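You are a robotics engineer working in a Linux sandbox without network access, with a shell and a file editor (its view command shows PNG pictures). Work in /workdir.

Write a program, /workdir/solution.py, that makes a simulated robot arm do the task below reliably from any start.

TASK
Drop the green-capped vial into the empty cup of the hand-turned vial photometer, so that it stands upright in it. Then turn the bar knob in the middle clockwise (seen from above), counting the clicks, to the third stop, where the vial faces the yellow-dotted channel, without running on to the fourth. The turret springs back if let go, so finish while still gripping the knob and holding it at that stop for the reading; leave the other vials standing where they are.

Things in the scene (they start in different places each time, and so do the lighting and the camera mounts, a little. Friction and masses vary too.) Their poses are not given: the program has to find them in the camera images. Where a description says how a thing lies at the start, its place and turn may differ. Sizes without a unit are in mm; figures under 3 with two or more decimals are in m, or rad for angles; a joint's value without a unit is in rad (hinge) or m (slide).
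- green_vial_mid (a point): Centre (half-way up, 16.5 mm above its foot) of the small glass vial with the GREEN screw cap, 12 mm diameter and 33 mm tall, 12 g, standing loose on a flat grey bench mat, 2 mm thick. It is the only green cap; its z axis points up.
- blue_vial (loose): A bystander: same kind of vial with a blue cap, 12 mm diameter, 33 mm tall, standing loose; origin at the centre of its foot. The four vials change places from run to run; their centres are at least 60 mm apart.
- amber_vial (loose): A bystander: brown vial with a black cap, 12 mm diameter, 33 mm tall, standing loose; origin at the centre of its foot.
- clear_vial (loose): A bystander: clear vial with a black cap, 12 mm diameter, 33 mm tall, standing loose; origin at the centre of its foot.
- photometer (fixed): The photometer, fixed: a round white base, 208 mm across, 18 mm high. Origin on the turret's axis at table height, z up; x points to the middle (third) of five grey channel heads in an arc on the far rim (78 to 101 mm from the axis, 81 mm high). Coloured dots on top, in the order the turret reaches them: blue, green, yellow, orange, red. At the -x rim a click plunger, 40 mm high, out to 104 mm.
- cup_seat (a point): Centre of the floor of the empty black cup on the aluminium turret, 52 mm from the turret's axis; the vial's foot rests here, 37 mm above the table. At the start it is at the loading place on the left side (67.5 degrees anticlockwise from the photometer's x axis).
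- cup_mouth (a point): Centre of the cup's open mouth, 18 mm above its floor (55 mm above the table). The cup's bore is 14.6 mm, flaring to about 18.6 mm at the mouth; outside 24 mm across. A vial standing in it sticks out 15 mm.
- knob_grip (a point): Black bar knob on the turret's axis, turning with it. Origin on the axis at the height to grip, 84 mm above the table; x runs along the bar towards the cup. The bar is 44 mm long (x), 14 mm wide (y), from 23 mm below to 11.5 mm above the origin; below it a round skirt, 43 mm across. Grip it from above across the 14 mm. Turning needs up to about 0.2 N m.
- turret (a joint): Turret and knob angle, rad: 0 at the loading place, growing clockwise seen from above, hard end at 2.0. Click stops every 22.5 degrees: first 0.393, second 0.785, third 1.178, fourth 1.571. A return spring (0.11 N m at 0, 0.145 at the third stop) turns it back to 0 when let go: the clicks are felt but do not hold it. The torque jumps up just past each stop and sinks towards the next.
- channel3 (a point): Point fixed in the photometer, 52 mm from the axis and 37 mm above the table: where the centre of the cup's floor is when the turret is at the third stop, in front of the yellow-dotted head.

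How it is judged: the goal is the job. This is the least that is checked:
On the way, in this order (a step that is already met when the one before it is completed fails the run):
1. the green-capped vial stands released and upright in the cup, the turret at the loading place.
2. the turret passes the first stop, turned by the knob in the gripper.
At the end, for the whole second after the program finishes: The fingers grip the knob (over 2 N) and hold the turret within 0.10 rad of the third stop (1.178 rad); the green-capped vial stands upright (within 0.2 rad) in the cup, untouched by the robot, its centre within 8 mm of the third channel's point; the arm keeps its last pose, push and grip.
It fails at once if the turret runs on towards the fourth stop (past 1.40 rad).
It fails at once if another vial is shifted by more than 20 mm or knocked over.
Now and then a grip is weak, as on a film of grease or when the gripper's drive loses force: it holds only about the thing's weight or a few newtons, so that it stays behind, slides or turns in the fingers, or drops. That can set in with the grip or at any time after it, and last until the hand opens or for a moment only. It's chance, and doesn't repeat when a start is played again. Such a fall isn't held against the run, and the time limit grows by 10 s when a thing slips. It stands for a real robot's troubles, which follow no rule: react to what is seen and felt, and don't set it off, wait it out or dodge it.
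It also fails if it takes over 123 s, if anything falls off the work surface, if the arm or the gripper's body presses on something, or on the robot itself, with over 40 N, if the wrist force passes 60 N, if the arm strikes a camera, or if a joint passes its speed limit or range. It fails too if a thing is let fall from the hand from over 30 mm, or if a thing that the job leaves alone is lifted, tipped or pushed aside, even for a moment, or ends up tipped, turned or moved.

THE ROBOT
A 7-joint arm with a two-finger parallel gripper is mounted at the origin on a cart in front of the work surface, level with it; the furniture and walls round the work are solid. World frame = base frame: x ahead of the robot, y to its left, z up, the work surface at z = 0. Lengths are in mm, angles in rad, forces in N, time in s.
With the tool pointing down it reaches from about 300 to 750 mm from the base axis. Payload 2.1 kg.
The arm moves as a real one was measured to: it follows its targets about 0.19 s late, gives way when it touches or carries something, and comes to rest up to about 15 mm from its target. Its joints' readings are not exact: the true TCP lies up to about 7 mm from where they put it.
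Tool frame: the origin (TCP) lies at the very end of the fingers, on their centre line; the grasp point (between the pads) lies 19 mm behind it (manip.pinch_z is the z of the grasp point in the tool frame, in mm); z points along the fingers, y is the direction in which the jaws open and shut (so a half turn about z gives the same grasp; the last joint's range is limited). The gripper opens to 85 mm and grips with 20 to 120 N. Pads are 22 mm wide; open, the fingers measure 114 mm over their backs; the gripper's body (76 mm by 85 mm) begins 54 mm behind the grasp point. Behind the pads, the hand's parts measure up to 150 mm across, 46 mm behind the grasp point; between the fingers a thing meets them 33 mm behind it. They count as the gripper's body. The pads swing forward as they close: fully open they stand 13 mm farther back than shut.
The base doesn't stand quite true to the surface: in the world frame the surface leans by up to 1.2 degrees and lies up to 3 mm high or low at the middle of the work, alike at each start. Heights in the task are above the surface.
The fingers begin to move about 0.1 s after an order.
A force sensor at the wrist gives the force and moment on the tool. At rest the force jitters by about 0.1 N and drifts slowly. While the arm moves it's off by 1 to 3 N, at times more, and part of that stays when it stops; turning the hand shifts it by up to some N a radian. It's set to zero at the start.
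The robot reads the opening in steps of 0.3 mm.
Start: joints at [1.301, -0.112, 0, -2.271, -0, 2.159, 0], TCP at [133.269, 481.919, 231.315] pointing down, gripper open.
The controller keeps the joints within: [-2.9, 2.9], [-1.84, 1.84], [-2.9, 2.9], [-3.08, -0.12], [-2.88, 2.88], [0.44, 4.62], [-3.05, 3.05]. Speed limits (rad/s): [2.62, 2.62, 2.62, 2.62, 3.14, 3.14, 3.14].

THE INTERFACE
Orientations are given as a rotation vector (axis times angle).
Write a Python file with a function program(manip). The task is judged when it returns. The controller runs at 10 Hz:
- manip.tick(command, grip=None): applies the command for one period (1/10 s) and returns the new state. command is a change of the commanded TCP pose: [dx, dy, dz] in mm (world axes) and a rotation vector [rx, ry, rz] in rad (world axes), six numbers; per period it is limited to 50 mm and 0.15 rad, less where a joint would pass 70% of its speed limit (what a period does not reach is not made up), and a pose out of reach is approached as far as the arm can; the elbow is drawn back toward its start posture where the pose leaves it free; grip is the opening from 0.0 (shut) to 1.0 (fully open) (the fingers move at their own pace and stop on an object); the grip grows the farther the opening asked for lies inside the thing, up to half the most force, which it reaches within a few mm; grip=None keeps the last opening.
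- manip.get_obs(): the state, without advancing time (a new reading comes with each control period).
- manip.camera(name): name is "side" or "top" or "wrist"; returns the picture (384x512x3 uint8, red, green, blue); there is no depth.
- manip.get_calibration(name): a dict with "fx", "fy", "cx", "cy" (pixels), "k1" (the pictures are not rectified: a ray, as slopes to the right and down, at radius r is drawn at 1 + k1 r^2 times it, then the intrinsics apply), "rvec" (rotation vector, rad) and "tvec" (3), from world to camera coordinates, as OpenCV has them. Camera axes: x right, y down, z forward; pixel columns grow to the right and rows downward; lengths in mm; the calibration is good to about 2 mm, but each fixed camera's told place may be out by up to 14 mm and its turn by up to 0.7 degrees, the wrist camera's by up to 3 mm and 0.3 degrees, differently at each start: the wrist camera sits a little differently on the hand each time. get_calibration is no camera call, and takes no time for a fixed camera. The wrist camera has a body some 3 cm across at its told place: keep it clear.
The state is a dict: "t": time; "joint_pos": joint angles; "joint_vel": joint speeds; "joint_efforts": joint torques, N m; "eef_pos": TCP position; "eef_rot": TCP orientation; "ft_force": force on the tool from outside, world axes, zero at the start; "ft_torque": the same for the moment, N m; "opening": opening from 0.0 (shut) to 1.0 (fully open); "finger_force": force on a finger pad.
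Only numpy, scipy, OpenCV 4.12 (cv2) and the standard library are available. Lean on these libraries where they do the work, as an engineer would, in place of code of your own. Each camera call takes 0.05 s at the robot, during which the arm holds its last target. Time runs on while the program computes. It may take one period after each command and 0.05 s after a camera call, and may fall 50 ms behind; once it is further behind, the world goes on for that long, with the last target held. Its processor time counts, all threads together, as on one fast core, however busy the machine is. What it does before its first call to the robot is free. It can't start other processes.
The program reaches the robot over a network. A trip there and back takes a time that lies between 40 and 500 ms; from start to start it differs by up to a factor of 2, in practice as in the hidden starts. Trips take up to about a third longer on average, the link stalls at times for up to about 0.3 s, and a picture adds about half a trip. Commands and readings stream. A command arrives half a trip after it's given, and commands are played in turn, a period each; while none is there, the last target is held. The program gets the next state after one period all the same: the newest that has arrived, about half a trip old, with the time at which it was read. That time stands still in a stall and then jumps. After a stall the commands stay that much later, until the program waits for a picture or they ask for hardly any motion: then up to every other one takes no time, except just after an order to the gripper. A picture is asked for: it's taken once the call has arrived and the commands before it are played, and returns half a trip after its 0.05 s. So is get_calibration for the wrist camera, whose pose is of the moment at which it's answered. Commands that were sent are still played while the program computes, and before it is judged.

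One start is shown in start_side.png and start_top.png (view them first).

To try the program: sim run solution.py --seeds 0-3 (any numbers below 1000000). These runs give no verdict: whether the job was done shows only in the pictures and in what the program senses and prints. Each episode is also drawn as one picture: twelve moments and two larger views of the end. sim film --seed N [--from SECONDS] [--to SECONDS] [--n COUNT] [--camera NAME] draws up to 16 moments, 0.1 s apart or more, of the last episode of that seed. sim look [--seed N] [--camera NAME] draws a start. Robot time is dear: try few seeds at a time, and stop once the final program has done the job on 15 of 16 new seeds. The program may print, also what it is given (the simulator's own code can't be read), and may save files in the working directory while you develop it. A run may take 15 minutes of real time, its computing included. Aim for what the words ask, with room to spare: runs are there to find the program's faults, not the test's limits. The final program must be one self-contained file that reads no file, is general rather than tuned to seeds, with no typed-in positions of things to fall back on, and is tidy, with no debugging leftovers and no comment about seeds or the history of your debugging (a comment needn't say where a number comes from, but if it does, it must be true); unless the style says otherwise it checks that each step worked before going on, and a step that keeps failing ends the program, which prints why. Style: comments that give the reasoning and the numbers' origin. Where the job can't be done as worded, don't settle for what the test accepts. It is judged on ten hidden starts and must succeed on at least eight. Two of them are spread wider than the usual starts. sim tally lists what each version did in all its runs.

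View /workdir/start_side.png

View /workdir/start_top.png

```bash
cd /workdir; ls -la; sim --help; sim run --help; sim look --help; sim film --help; nproc; python3 -V; python3 -c "import matplotlib"
```

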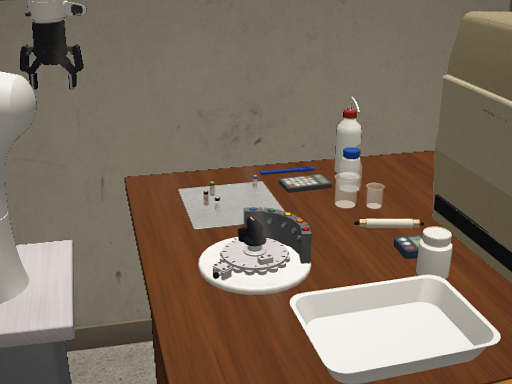

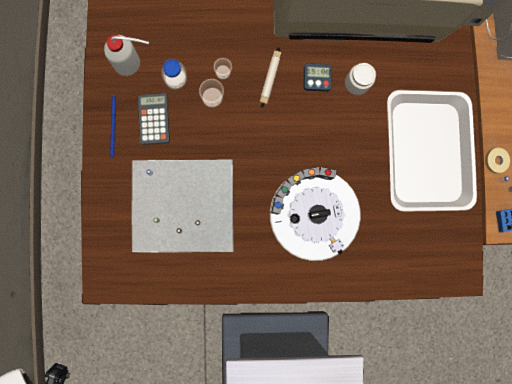

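```text
total 580
drwxr-xr-x  3 agent agent   4096 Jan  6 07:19 .
drwxr-xr-x 23 root  root    4096 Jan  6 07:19 ..
drwxr-xr-x  2 agent agent   4096 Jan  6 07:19 pics
-rw-r--r--  1 agent agent 235106 Jan  1  1970 start_side.png
-rw-r--r--  1 agent agent 340492 Jan  1  1970 start_top.png
usage: sim [-h] {run,look,film,tally} ...

positional arguments:
  {run,look,film,tally}

options:
  -h, --help            show this help message and exit
usage: sim run [-h] [--seeds SEEDS] [--film] program

positional arguments:
  program

options:
  -h, --help     show this help message and exit
  --seeds SEEDS
  --film
usage: sim look [-h] [--seed SEED] [--camera CAMERA]

options:
  -h, --help       show this help message and exit
  --seed SEED
  --camera CAMERA
usage: sim film [-h] [--seed SEED] [--from START] [--to STOP] [--n N]
                [--camera CAMERA]

options:
  -h, --help       show this help message and exit
  --seed SEED
  --from START
  --to STOP
  --n N
  --camera CAMERA
4
Python 3.13.15
Traceback (most recent call last):
  File "<string>", line 1, in <module>
    import matplotlib
ModuleNotFoundError: No module named 'matplotlib'
```

```bash
cd /workdir; for s in 1 2 3 4 5 6; do sim look --seed $s --camera top; done; sim look --seed 1 --camera wrist; sim look --seed 1; ls pics; sim tally
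```

```text
picture: /workdir/pics/look_1.png
picture: /workdir/pics/look_2.png
picture: /workdir/pics/look_3.png
picture: /workdir/pics/look_4.png
picture: /workdir/pics/look_5.png
picture: /workdir/pics/look_6.png
picture: /workdir/pics/look_7.png
picture: /workdir/pics/look_8.png
look_1.png
look_2.png
look_3.png
look_4.png
look_5.png
look_6.png
look_7.png
look_8.png
no runs yet
```

```bash
cd /workdir; python3 -c "
import cv2,numpy as np
a=[cv2.imread(f'pics/look_{i}.png') for i in range(1,9)]
print([x.shape for x in a])
a=[cv2.resize(x,(512,384)) for x in a]
cv2.imwrite('m.png',np.vstack([np.hstack(a[:3]),np.hstack(a[3:6]),np.hstack(a[6:]+[a[0]*0])]))"
```

View /workdir/m.png

```text
[(384, 512, 3), (384, 512, 3), (384, 512, 3), (384, 512, 3), (384, 512, 3), (384, 512, 3), (384, 512, 3), (384, 512, 3)]
```

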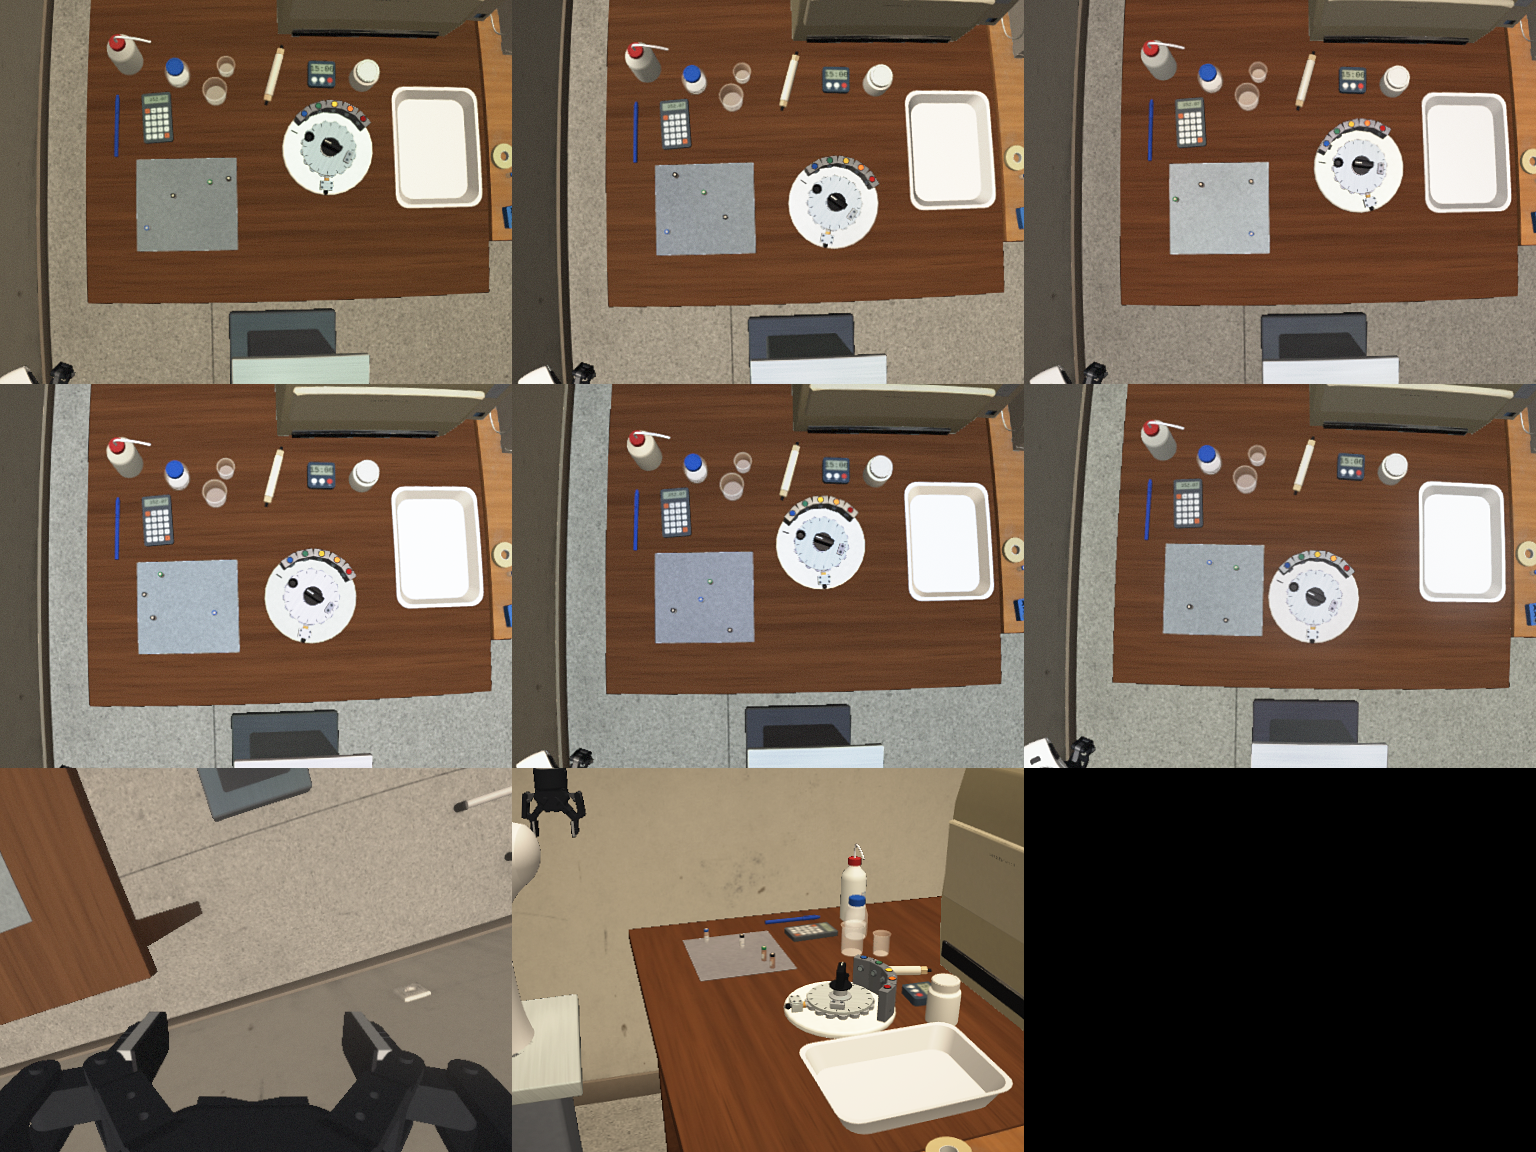

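```bash
cd /workdir; mkdir -p d; cat > p0.py <<'E'
import numpy as np, cv2, pickle
from scipy.spatial.transform import Rotation as R
def program(m):
    np.set_printoptions(precision=3,suppress=True)
    o=m.get_obs(); print(o, m.pinch_z, [a for a in dir(m) if a[0]!='_'])
    D={}
    for n in ('top','side','wrist'):
        c=m.get_calibration(n); D[n]=(m.camera(n),c); print(n,c)
        Rc=R.from_rotvec(c['rvec']).as_matrix(); p=-Rc.T@np.array(c['tvec']); print(p,Rc.T)
    Rt=R.from_rotvec(o['eef_rot']).as_matrix(); print(Rt); print(Rt.T@(p-o['eef_pos']),Rt.T@Rc.T)
    pickle.dump(D,open('d/p0.pkl','wb'))
E
sim run p0.py --seeds 1
```

```text
seed 1: ran (4.29 s)
  peaks (forces smoothed over 0.04 s; joint_speed as a share of its limit): {'wrist_N': 0.04, 'joint_speed': 0.0}
  printed:
    {'t': 0.0, 'joint_pos': array([ 1.301, -0.113, -0.001, -2.27 ,  0.   ,  2.159, -0.   ]), 'joint_vel': array([-0.001,  0.   ,  0.001,  0.   ,  0.   ,  0.   ,  0.   ]), 'joint_efforts': array([  0.362, -26.272,   0.365,  22.726,   0.698,   2.345,   0.054]), 'eef_pos': array([133.629, 482.276, 232.175]), 'eef_rot': array([-2.5  , -1.901, -0.002]), 'ft_force': array([0., 0., 0.]), 'ft_torque': array([ 0.005, -0.01 ,  0.003]), 'finger_force': 0.0, 'opening': 0.9998360655737705} -18.700000000000003 ['IKError', 'camera', 'get_calibration', 'get_obs', 'pinch_z', 'tick']
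    top {'fx': 612.3300424587629, 'fy': 612.3300424587629, 'cx': 246.97799595332793, 'cy': 191.40804093151948, 'k1': -0.27870895332149936, 'rvec': array([ 2.169, -2.21 ,  0.085]), 'tvec': array([ 144.175,  517.228, 1345.296])}
    [ 424.566  145.209 1377.24 ] [[-0.019 -0.997  0.07 ]
     [-1.     0.019 -0.008]
     [ 0.007 -0.07  -0.998]]
    side {'fx': 645.8579833054309, 'fy': 645.8579833054309, 'cx': 254.90364238249367, 'cy': 181.71473876994042, 'k1': -0.17481522677420822, 'rvec': array([ 1.968, -0.281,  0.184]), 'tvec': array([-490.286,  150.909, 1100.307])}
    [  205.271 -1047.003   579.203] [[ 0.96  -0.112  0.257]
     [-0.28  -0.385  0.88 ]
     [ 0.    -0.916 -0.401]]
    wrist {'fx': 293.3318519051673, 'fy': 293.3318519051673, 'cx': 258.77412344968076, 'cy': 195.39371934417937, 'k1': -0.051550977328645456, 'rvec': array([-0.417, -3.049, -0.415]), 'tvec': array([   0.225, -517.199,  246.677])}
    [116.572 416.425 375.96 ] [[-0.963  0.259  0.071]
     [ 0.269  0.928  0.258]
     [ 0.001  0.267 -0.964]]
    [[ 0.267  0.964  0.   ]
     [ 0.964 -0.267  0.002]
     [ 0.002 -0.    -1.   ]]
    [ -67.741    1.137 -143.915] [[ 0.002  0.964  0.265]
     [-1.     0.002 -0.   ]
     [-0.001 -0.265  0.964]]
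1 run
```

```bash
cd /workdir; cat > u.py <<'E'
import numpy as np, cv2, pickle
from scipy.spatial.transform import Rotation as R
np.set_printoptions(precision=2,suppress=True,linewidth=170)
def Kd(c): return np.array([[c['fx'],0,c['cx']],[0,c['fy'],c['cy']],[0,0,1]]),np.array([c['k1'],0,0,0])
def back(c,uv,z):
    K,d=Kd(c); n=cv2.undistortPointsIter(np.array(uv,float).reshape(-1,1,2),K,d,None,None,(3,50,1e-9)).reshape(-1,2)
    Rc=R.from_rotvec(c['rvec']).as_matrix(); p=-Rc.T@np.array(c['tvec']); r=np.c_[n,np.ones(len(n))]@Rc
    return p+r*((z-p[2])/r[:,2])[:,None]
E
python3 -c "
from u import *
D=pickle.load(open('d/p0.pkl','rb')); im,c=D['top']
print(back(c,[(137,158),(237,157),(237,250),(137,250),(328,148),(210,182)],10))
cv2.imwrite('m.png',np.vstack([cv2.resize(im[90:260,125:385,::-1],None,fx=4,fy=4,interpolation=cv2.INTER_CUBIC),cv2.resize(D['wrist'][0][210:384,:,::-1],(1040,353),interpolation=cv2.INTER_CUBIC)]))"
```

View /workdir/m.png

```text
[[600.93 382.21  10.  ]
 [598.37 155.32  10.  ]
 [389.89 159.09  10.  ]
 [393.01 383.98  10.  ]
 [615.56 -51.09  10.  ]
 [543.07 216.86  10.  ]]
```

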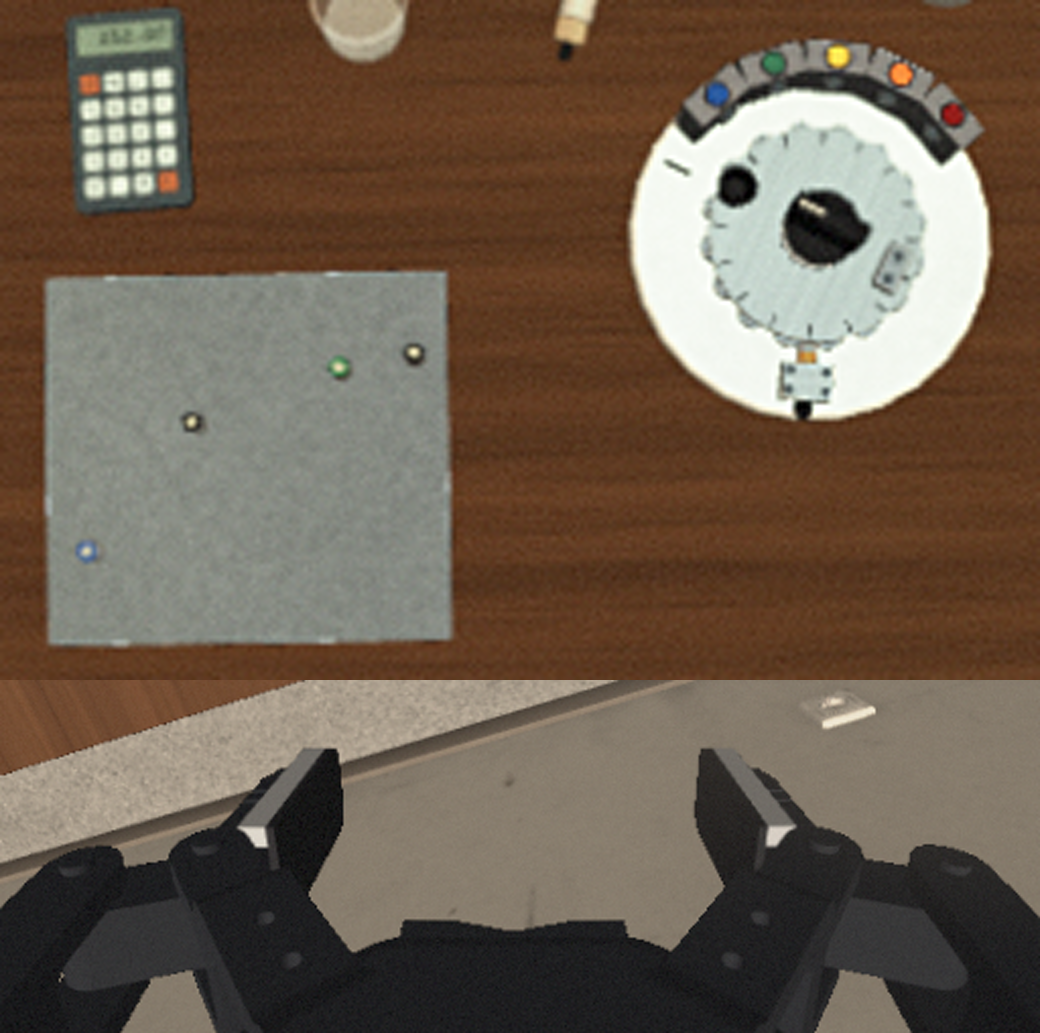

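```bash
cd /workdir; cat > p1.py <<'E'
import numpy as np, cv2, pickle
from scipy.spatial.transform import Rotation as R
def down(y): return R.from_euler('z',y)*R.from_euler('x',np.pi)
def program(m):
    np.set_printoptions(precision=2,suppress=True)
    o=m.get_obs(); S=dict(p=o['eef_pos'].copy(),r=R.from_rotvec(o['eef_rot'])); L=[]; P=[]
    def tick(dp,dr,g=None):
        S['p']=S['p']+dp; S['r']=R.from_rotvec(dr)*S['r']; o=m.tick(np.r_[dp,dr],g); L.append((S['p'].copy(),S['r'].as_rotvec(),o)); return o
    def go(p,y,g=None,w=15):
        dp=np.array(p)-S['p']; dr=(down(np.radians(y))*S['r'].inv()).as_rotvec()
        n=int(max(np.linalg.norm(dp)/20,np.linalg.norm(dr)/.08,3))+2
        s=np.diff((1-np.cos(np.linspace(0,np.pi,n+1)))/2)
        for k in s: tick(dp*k,dr*k,g)
        for k in range(w): o=tick(np.zeros(3),np.zeros(3),g)
        print(round(o['t'],1),p,y,o['eef_pos']-p,np.degrees((R.from_rotvec(o['eef_rot'])*S['r'].inv()).as_rotvec()),o['ft_force'],o['ft_torque'],o['opening'])
    def snap():
        im=m.camera('wrist'); c=m.get_calibration('wrist'); o=m.get_obs(); P.append((im,c,o)); print('  snap',o['t'])
    go([510,280,170],30); snap()
    go([543,217,90],30,.4); snap()
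    go([543,217,55],30,.4); snap()
    for k in range(12): go([543+k*1.,217,55],30,w=0)
    go([543,217,150],60,.14,w=0)
    go([615,-51,170],62,.14); snap()
    go([640,-5,130],62,0); snap()
    go([615,-51,125],62,.5); snap()
    go([615,-51,125],-5,.5); snap()
    pickle.dump((L,P),open('d/p1.pkl','wb'))
E
sim run p1.py --seeds 1; python3 -c "
from u import *
L,P=pickle.load(open('d/p1.pkl','rb')); a=[p[0][...,::-1] for p in P]; a+=[a[0]*0]*2
cv2.imwrite('m.png',np.vstack([np.hstack(a[i:i+3]) for i in (0,3,6)]))
for im,c,o in P:
    Rc=R.from_rotvec(c['rvec']).as_matrix(); p=-Rc.T@np.array(c['tvec']);Rt=R.from_rotvec(o['eef_rot']).as_matrix();print(Rt.T@(p-o['eef_pos']),np.degrees(R.from_matrix(Rt.T@Rc.T).as_rotvec()))
for p,r,o in L[:130]: print(round(o['t'],2),p,o['eef_pos']-p,o['ft_force'],o['ft_torque'],round(o['opening'],3))
"
```

View /workdir/m.png

```text
seed 1: stopped at 12.82 s: the program stopped with an error, or used up its computing time (12.82 s)
  peaks (forces smoothed over 0.04 s; joint_speed as a share of its limit): {'wrist_N': 1.42, 'joint_speed': 0.13}
  printed:
    Traceback (most recent call last):
      File "/workdir/p1.py", line 21, in program
        for k in range(12): go([543+k*1.,217,55],30,w=0)
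                            ~~^^^^^^^^^^^^^^^^^^^^^^^^^^
      File "/workdir/p1.py", line 15, in go
        print(round(o['t'],1),p,y,o['eef_pos']-p,np.degrees((R.from_rotvec(o['eef_rot'])*S['r'].inv()).as_rotvec()),o['ft_force'],o['ft_torque'],o['opening'])
                    ^
    UnboundLocalError: cannot access local variable 'o' where it is not associated with a value
    3.5 [510, 280, 170] 30 [-2.21 -3.71  1.17] [-0.35 -0.18 -0.02] [-0.91 -0.12 -0.23] [ 0.05 -0.01 -0.  ] 0.9998360655737705
      snap 4.9667
    7.1 [543, 217, 90] 30 [-2.1  -3.43 -1.45] [-0.88  0.56 -0.29] [-0.87  0.01  0.17] [ 0.05 -0.02 -0.01] 0.39868852459016396
      snap 8.6333
    10.6 [543, 217, 55] 30 [-2.2  -0.7   0.97] [-0.07  0.81 -0.4 ] [-0.6  -0.29  0.01] [ 0.04 -0.02 -0.01] 0.39868852459016396
      snap 12.0583
seed 1 drawn, picture: /workdir/pics/film_2_1.png
1 run
Traceback (most recent call last):
  File "<string>", line 3, in <module>
    L,P=pickle.load(open('d/p1.pkl','rb')); a=[p[0][...,::-1] for p in P]; a+=[a[0]*0]*2
                    ~~~~^^^^^^^^^^^^^^^^^
FileNotFoundError: [Errno 2] No such file or directory: 'd/p1.pkl'
```

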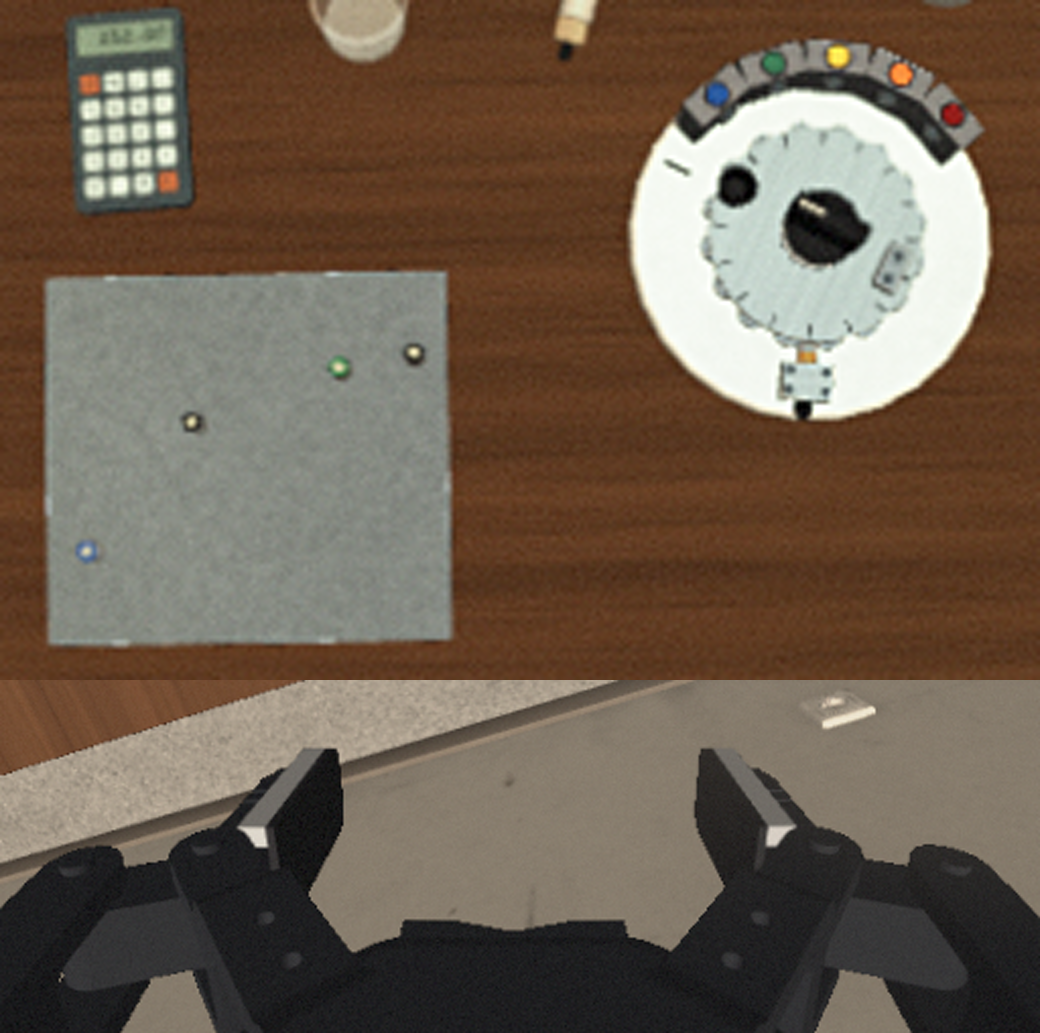

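```bash
cd /workdir; sed -i 's/for k in s: tick/for k in s: o=tick/' p1.py
sim run p1.py --seeds 1; python3 -c "
from u import *
L,P=pickle.load(open('d/p1.pkl','rb')); a=[p[0][...,::-1] for p in P]; a+=[a[0]*0]*2
cv2.imwrite('m.png',np.vstack([np.hstack(a[i:i+3]) for i in (0,3,6)]))
for im,c,o in P:
    Rc=R.from_rotvec(c['rvec']).as_matrix(); p=-Rc.T@np.array(c['tvec']);Rt=R.from_rotvec(o['eef_rot']).as_matrix();print(Rt.T@(p-o['eef_pos']),np.degrees(R.from_matrix(Rt.T@Rc.T).as_rotvec()))
for p,r,o in L[20:100]: print(round(o['t'],2),p,o['eef_pos']-p,o['ft_force'],round(o['opening'],3))
"
```

View /workdir/m.png

```text
seed 1: ran (36.15 s)
  peaks (forces smoothed over 0.04 s; joint_speed as a share of its limit): {'wrist_N': 1.42, 'joint_speed': 0.34}
  printed:
    3.5 [510, 280, 170] 30 [-2.21 -3.71  1.17] [-0.35 -0.18 -0.02] [-0.91 -0.12 -0.23] [ 0.05 -0.01 -0.  ] 0.9998360655737705
      snap 4.9667
    7.1 [543, 217, 90] 30 [-2.1  -3.43 -1.45] [-0.88  0.56 -0.29] [-0.87  0.01  0.17] [ 0.05 -0.02 -0.01] 0.39868852459016396
      snap 8.6333
    10.6 [543, 217, 55] 30 [-2.2  -0.7   0.97] [-0.07  0.81 -0.4 ] [-0.6  -0.29  0.01] [ 0.04 -0.02 -0.01] 0.39868852459016396
      snap 12.0583
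    12.5 [543.0, 217, 55] 30 [-2.16 -0.78  0.86] [-0.01  0.83 -0.22] [-0.63 -0.22 -0.03] [ 0.03 -0.01 -0.  ] 0.39868852459016396
    13.1 [544.0, 217, 55] 30 [-3.17 -0.81  0.8 ] [-0.01  0.84 -0.15] [-0.73 -0.27  0.11] [ 0.04 -0.    0.01] 0.39868852459016396
    13.5 [545.0, 217, 55] 30 [-4.09 -1.02  0.77] [ 0.    0.85 -0.07] [-0.6  -0.16 -0.04] [ 0.03 -0.02 -0.  ] 0.39868852459016396
    14.1 [546.0, 217, 55] 30 [-4.89 -1.38  0.8 ] [ 0.01  0.84 -0.02] [-0.59 -0.12 -0.1 ] [ 0.03 -0.02  0.  ] 0.39868852459016396
    14.5 [547.0, 217, 55] 30 [-5.6  -1.64  0.89] [0.02 0.83 0.01] [-0.81 -0.07 -0.03] [ 0.03 -0.01  0.  ] 0.39868852459016396
    15.1 [548.0, 217, 55] 30 [-5.67 -1.7   1.48] [0.06 0.74 0.04] [-0.71 -0.09  0.16] [ 0.03 -0.01  0.  ] 0.39868852459016396
    15.5 [549.0, 217, 55] 30 [-5.85 -1.73  2.  ] [0.09 0.67 0.06] [-0.77 -0.1  -0.08] [ 0.03 -0.01 -0.01] 0.39868852459016396
    16.1 [550.0, 217, 55] 30 [-5.93 -1.74  2.64] [0.13 0.59 0.07] [-0.87 -0.41 -0.26] [ 0.02 -0.01 -0.  ] 0.39868852459016396
    16.5 [551.0, 217, 55] 30 [-6.11 -1.78  3.15] [0.16 0.51 0.07] [-0.99 -0.26  0.02] [ 0.03 -0.02  0.  ] 0.39868852459016396
    17.1 [552.0, 217, 55] 30 [-6.17 -1.8   3.68] [0.18 0.43 0.07] [-0.93 -0.29  0.05] [ 0.04 -0.01 -0.01] 0.39868852459016396
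    17.6 [553.0, 217, 55] 30 [-5.96 -1.77  3.65] [0.2  0.37 0.06] [-0.84 -0.11  0.02] [ 0.02 -0.01 -0.01] 0.39868852459016396
    18.1 [554.0, 217, 55] 30 [-5.8  -1.66  3.61] [0.22 0.32 0.05] [-0.7   0.1   0.12] [ 0.03 -0.02  0.  ] 0.39868852459016396
    18.9 [543, 217, 150] 60 [  7.71  -1.19 -90.78] [  0.14   0.15 -29.58] [-0.99 -0.25  0.14] [0.02 0.01 0.  ] 0.19934426229508198
    21.9 [615, -51, 170] 62 [ 0.02 -1.76  0.5 ] [-1.02 -1.06 -0.41] [-0.2   0.05  0.29] [0.02 0.04 0.01] 0.14016393442622951
      snap 23.2417
    25.2 [640, -5, 130] 62 [-4.75  0.74  1.5 ] [-0.04  0.45  0.75] [-0.06 -0.15  0.17] [0. 0. 0.] 0.0
      snap 26.6417
    28.6 [615, -51, 125] 62 [ 3.5  -1.53 -1.59] [-0.15  0.87 -0.73] [-0.09 -0.22 -0.01] [-0.01 -0.01  0.  ] 0.5014754098360655
      snap 30.0917
    33.2 [615, -51, 125] -5 [ 3.26 -2.15 -0.96] [-0.47  0.84  0.84] [-1.46  0.19  0.28] [ 0.05 -0.04 -0.  ] 0.5014754098360655
      snap 34.6
seed 1 drawn, picture: /workdir/pics/film_3_1.png
1 run
[ -67.75    1.14 -143.89] [-12.06  12.1  -89.32]
[ -67.75    1.07 -143.89] [-12.06  12.1  -89.32]
[ -67.76    1.12 -143.89] [-12.06  12.1  -89.32]
[ -67.74    1.13 -143.89] [-12.07  12.1  -89.32]
[ -67.74    1.12 -143.9 ] [-12.07  12.1  -89.31]
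[ -67.76    1.12 -143.88] [-12.06  12.1  -89.31]
[ -67.74    1.14 -143.93] [-12.07  12.1  -89.32]
1.82 [503.02 283.75 171.15] [-141.36   66.01   26.77] [0.33 0.77 1.79] 1.0
1.93 [508.25 280.94 170.29] [-120.81   53.19   23.73] [ 1.19  0.55 -0.41] 1.0
2.01 [510. 280. 170.] [-105.3    43.93   21.54] [-0.3  -0.55 -0.51] 1.0
2.14 [510. 280. 170.] [-77.4   28.29  17.35] [-0.08  1.75 -0.47] 1.0
2.23 [510. 280. 170.] [-61.68  19.96  14.73] [ 1.83  0.54 -0.49] 1.0
2.33 [510. 280. 170.] [-44.87  11.42  11.6 ] [ 0.22 -0.25  0.59] 1.0
2.44 [510. 280. 170.] [-28.35   3.47   8.2 ] [-0.97 -1.05  0.14] 1.0
2.55 [510. 280. 170.] [-16.13  -2.32   5.54] [-0.41  0.04 -0.72] 1.0
2.63 [510. 280. 170.] [-9.16 -5.49  3.92] [ 0.03 -0.32  0.39] 1.0
2.71 [510. 280. 170.] [-4.88 -7.27  2.78] [-0.15 -1.21  0.26] 1.0
2.78 [510. 280. 170.] [-2.49 -7.72  2.05] [-0.41 -0.18  0.59] 1.0
2.94 [510. 280. 170.] [-1.59 -6.2   1.52] [-1.06 -0.27  0.2 ] 1.0
3.05 [510. 280. 170.] [-1.94 -5.04  1.53] [-0.79 -0.35 -0.08] 1.0
3.15 [510. 280. 170.] [-2.08 -4.39  1.56] [-0.66 -0.01  0.18] 1.0
3.25 [510. 280. 170.] [-2.12 -4.2   1.45] [-0.53  0.06 -0.14] 1.0
3.35 [510. 280. 170.] [-2.12 -4.1   1.34] [-0.91 -0.41  0.09] 1.0
3.45 [510. 280. 170.] [-2.15 -3.92  1.24] [-0.84  0.03  0.18] 1.0
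3.54 [510. 280. 170.] [-2.21 -3.71  1.17] [-0.91 -0.12 -0.23] 1.0
5.08 [511.63 276.88 166.04] [-4.29  0.96  4.74] [-0.82 -0.04 -0.07] 1.0
5.17 [516.21 268.14 154.94] [-8.87  9.72 15.84] [-0.86 -0.05 -0.2 ] 1.0
5.28 [522.83 255.51 138.9 ] [-15.49  22.32  31.87] [-0.69 -0.07  0.06] 1.0
5.38 [530.17 241.49 121.1 ] [-22.83  36.34  49.7 ] [-0.84 -0.08  0.06] 1.0
5.47 [536.79 228.86 105.06] [-29.46  48.99  65.71] [-0.91 -0.07 -0.14] 1.0
5.57 [541.37 220.12  93.96] [-34.02  57.73  76.82] [-0.8  -0.02  0.06] 1.0
5.68 [543. 217.  90.] [-35.44  60.29  80.58] [-0.88  0.12 -0.23] 0.869
5.75 [543. 217.  90.] [-35.02  59.1   79.86] [-0.96  1.1   0.18] 0.763
5.87 [543. 217.  90.] [-32.11  53.89  75.36] [-0.95  0.6   1.06] 0.561
5.97 [543. 217.  90.] [-25.53  44.6   65.34] [-2.38  0.17  0.3 ] 0.405
6.07 [543. 217.  90.] [-17.65  30.79  49.36] [-0.12 -1.14  2.2 ] 0.399
6.17 [543. 217.  90.] [-9.55 13.87 29.47] [-0.89 -0.52 -0.  ] 0.399
6.28 [543. 217.  90.] [-3.48 -0.32 12.32] [ 0.12 -1.08 -0.69] 0.399
6.38 [543. 217.  90.] [-0.91 -7.2   3.03] [-0.99 -0.44 -1.2 ] 0.399
6.47 [543. 217.  90.] [-0.59 -8.89 -0.93] [-0.26 -0.7  -0.9 ] 0.399
6.58 [543. 217.  90.] [-1.09 -6.94 -1.02] [-1.17  0.12  0.47] 0.399
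6.67 [543. 217.  90.] [-1.65 -4.92 -1.05] [-0.97 -0.26  0.4 ] 0.399
6.76 [543. 217.  90.] [-2.07 -3.65 -1.09] [-0.74 -0.03  0.22] 0.399
6.88 [543. 217.  90.] [-2.18 -3.3  -1.24] [-0.66  0.04 -0.01] 0.399
6.98 [543. 217.  90.] [-2.19 -3.36 -1.34] [-0.7  -0.19 -0.06] 0.399
7.08 [543. 217.  90.] [-2.1  -3.47 -1.39] [-0.64 -0.2   0.24] 0.399
7.12 [543. 217.  90.] [-2.1  -3.43 -1.45] [-0.87  0.01  0.17] 0.399
8.73 [543.   217.    86.66] [-2.51 -1.74  1.65] [-0.62 -0.22  0.07] 0.399
8.86 [543.   217.    77.91] [-2.47 -1.73 10.42] [-0.77 -0.26  0.05] 0.399
8.96 [543.   217.    67.09] [-2.5  -1.75 21.22] [-0.78 -0.19  0.09] 0.399
9.06 [543.   217.    58.34] [-2.53 -1.71 29.94] [-0.8  -0.22  0.1 ] 0.399
9.15 [543. 217.  55.] [-2.52 -1.75 33.31] [-0.59 -0.15  0.16] 0.399
9.24 [543. 217.  55.] [-2.51 -1.74 33.3 ] [-0.79 -0.13  0.11] 0.399
9.35 [543. 217.  55.] [-2.45 -1.65 33.3 ] [-0.8  -0.37  0.12] 0.399
9.46 [543. 217.  55.] [-2.01 -1.25 33.09] [-0.87  0.01  0.16] 0.399
9.56 [543. 217.  55.] [-1.25 -0.86 30.57] [-0.42  0.36  0.97] 0.399
9.65 [543. 217.  55.] [-0.7  -0.75 24.86] [-0.51 -0.67  0.54] 0.399
9.7 [543. 217.  55.] [-0.71 -0.83 20.45] [-0.23 -0.39  0.86] 0.399
9.84 [543. 217.  55.] [-1.29 -1.25  7.86] [-0.5  -0.56  0.27] 0.399
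9.96 [543. 217.  55.] [-1.99 -1.43  2.03] [-1.01 -0.14 -0.71] 0.399
10.06 [543. 217.  55.] [-2.18 -1.45  1.05] [-0.73 -0.12  0.05] 0.399
10.16 [543. 217.  55.] [-2.04 -1.29  1.05] [-0.7  -0.25  0.3 ] 0.399
10.25 [543. 217.  55.] [-1.98 -1.17  1.08] [-0.59 -0.24  0.11] 0.399
10.33 [543. 217.  55.] [-2.08 -1.06  1.  ] [-0.58 -0.24 -0.04] 0.399
10.41 [543. 217.  55.] [-2.09 -0.98  1.02] [-0.65 -0.16  0.11] 0.399
10.53 [543. 217.  55.] [-2.15 -0.86  0.99] [-0.78 -0.26  0.11] 0.399
10.64 [543. 217.  55.] [-2.2  -0.7   0.97] [-0.6  -0.29  0.01] 0.399
12.17 [543. 217.  55.] [-2.18 -0.73  0.86] [-0.66 -0.27 -0.02] 0.399
12.26 [543. 217.  55.] [-2.2  -0.76  0.85] [-0.61 -0.12  0.11] 0.399
12.37 [543. 217.  55.] [-2.17 -0.76  0.86] [-0.63 -0.18 -0.02] 0.399
12.46 [543. 217.  55.] [-2.17 -0.74  0.89] [-0.68 -0.29  0.06] 0.399
12.54 [543. 217.  55.] [-2.16 -0.78  0.86] [-0.63 -0.22 -0.03] 0.399
12.62 [543.1 217.   55. ] [-2.28 -0.77  0.85] [-0.52 -0.24  0.17] 0.399
12.73 [543.35 217.    55.  ] [-2.5  -0.78  0.86] [-0.66 -0.29  0.16] 0.399
12.8 [543.65 217.    55.  ] [-2.83 -0.74  0.87] [-0.54 -0.2   0.15] 0.399
12.95 [543.9 217.   55. ] [-3.08 -0.82  0.83] [-0.66 -0.12  0.3 ] 0.399
13.06 [544. 217.  55.] [-3.17 -0.81  0.8 ] [-0.73 -0.27  0.11] 0.399
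13.16 [544.1 217.   55. ] [-3.27 -0.85  0.8 ] [-0.74 -0.27  0.1 ] 0.399
13.27 [544.35 217.    55.  ] [-3.49 -0.82  0.83] [-0.55 -0.03  0.06] 0.399
13.37 [544.65 217.    55.  ] [-3.8  -0.9   0.79] [-0.51 -0.14  0.19] 0.399
13.44 [544.9 217.   55. ] [-4.04 -0.92  0.8 ] [-0.76 -0.33  0.07] 0.399
13.53 [545. 217.  55.] [-4.09 -1.02  0.77] [-0.6  -0.16 -0.04] 0.399
13.65 [545.1 217.   55. ] [-4.11 -1.11  0.82] [-0.48 -0.16  0.04] 0.399
13.75 [545.35 217.    55.  ] [-4.35 -1.19  0.79] [-0.57 -0.22  0.17] 0.399
13.82 [545.65 217.    55.  ] [-4.66 -1.19  0.76] [-0.55 -0.19 -0.07] 0.399
13.96 [545.9 217.   55. ] [-4.85 -1.36  0.75] [-0.75 -0.06  0.03] 0.399
14.06 [546. 217.  55.] [-4.89 -1.38  0.8 ] [-0.59 -0.12 -0.1 ] 0.399
```

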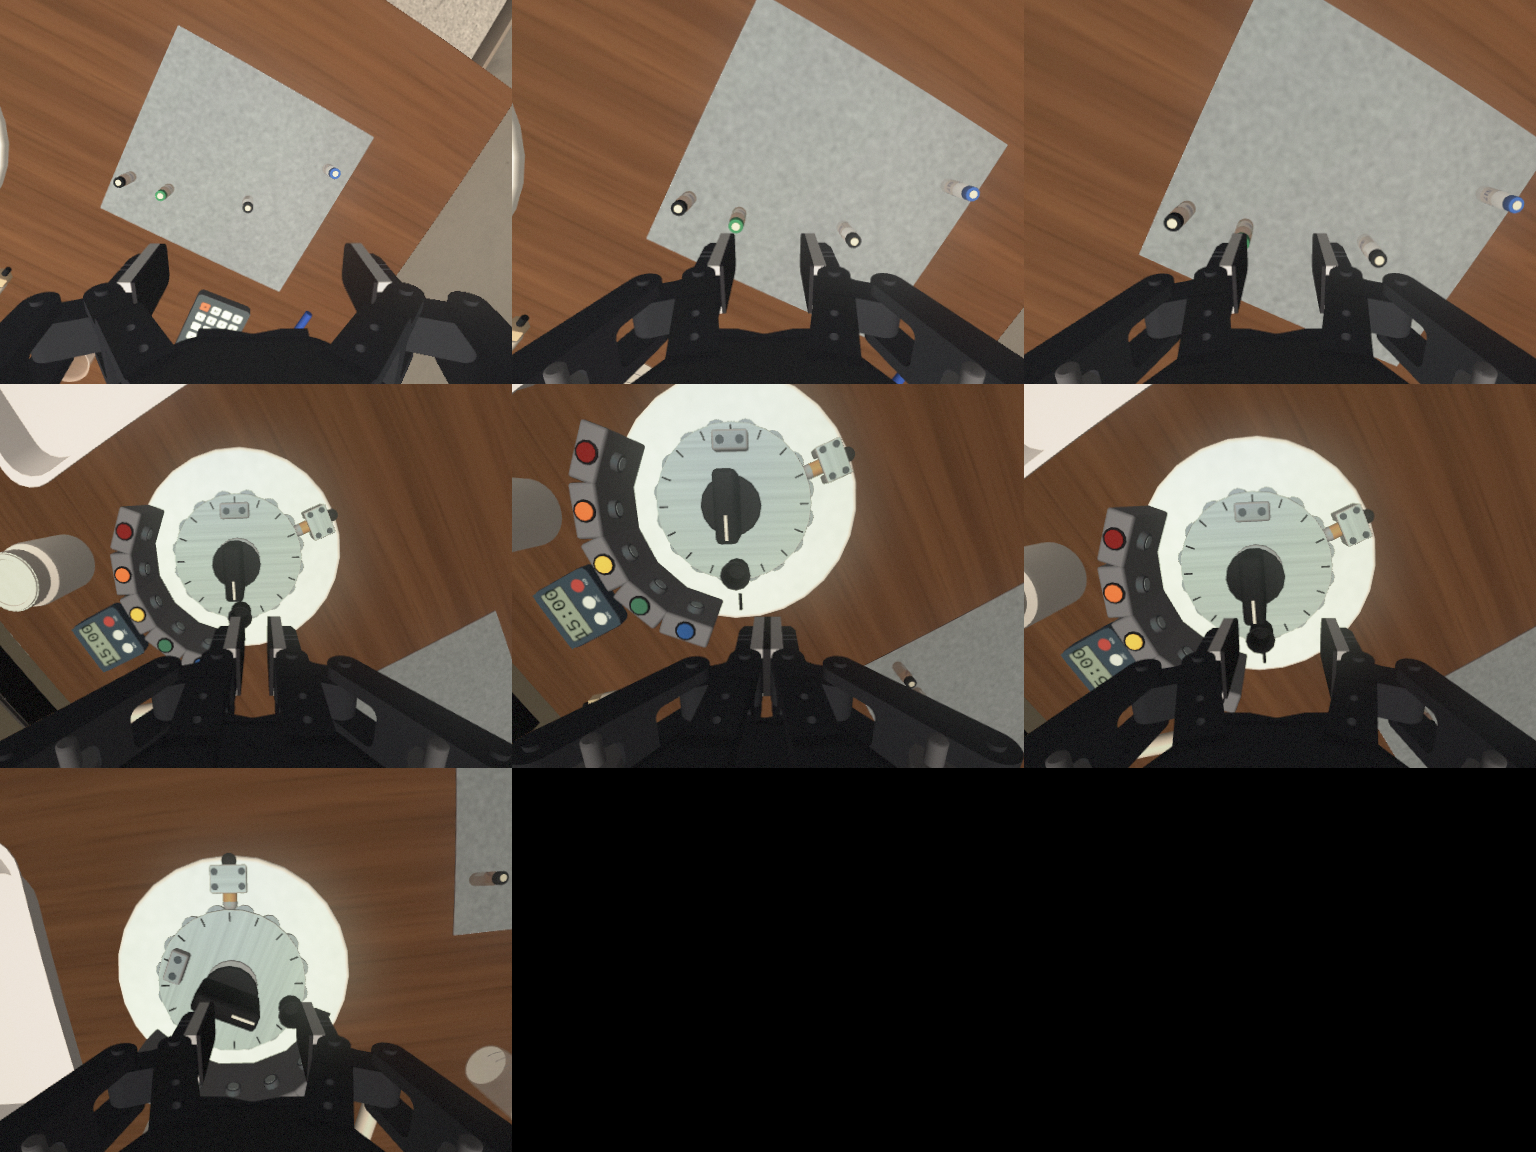

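```bash
cd /workdir; python3 -c "
from u import *
L,P=pickle.load(open('d/p1.pkl','rb')); D=pickle.load(open('d/p0.pkl','rb'))
def z(im,x,y,w,h,k): return cv2.resize((255*(im[y:y+h,x:x+w,::-1]/255)**.7).astype('u1'),None,fx=k,fy=k,interpolation=cv2.INTER_NEAREST)
r1=np.hstack([z(D['wrist'][0],110,230,80,80,6),z(P[0][0],110,230,80,80,6),z(P[0][0],325,230,80,80,6)])
r2=np.hstack([z(P[1][0],185,195,80,80,6),z(P[4][0],185,150,80,80,6),z(P[4][0],215,220,80,80,6)])
cv2.imwrite('m.png',np.vstack([r1,r2]))
"
```

View /workdir/m.png

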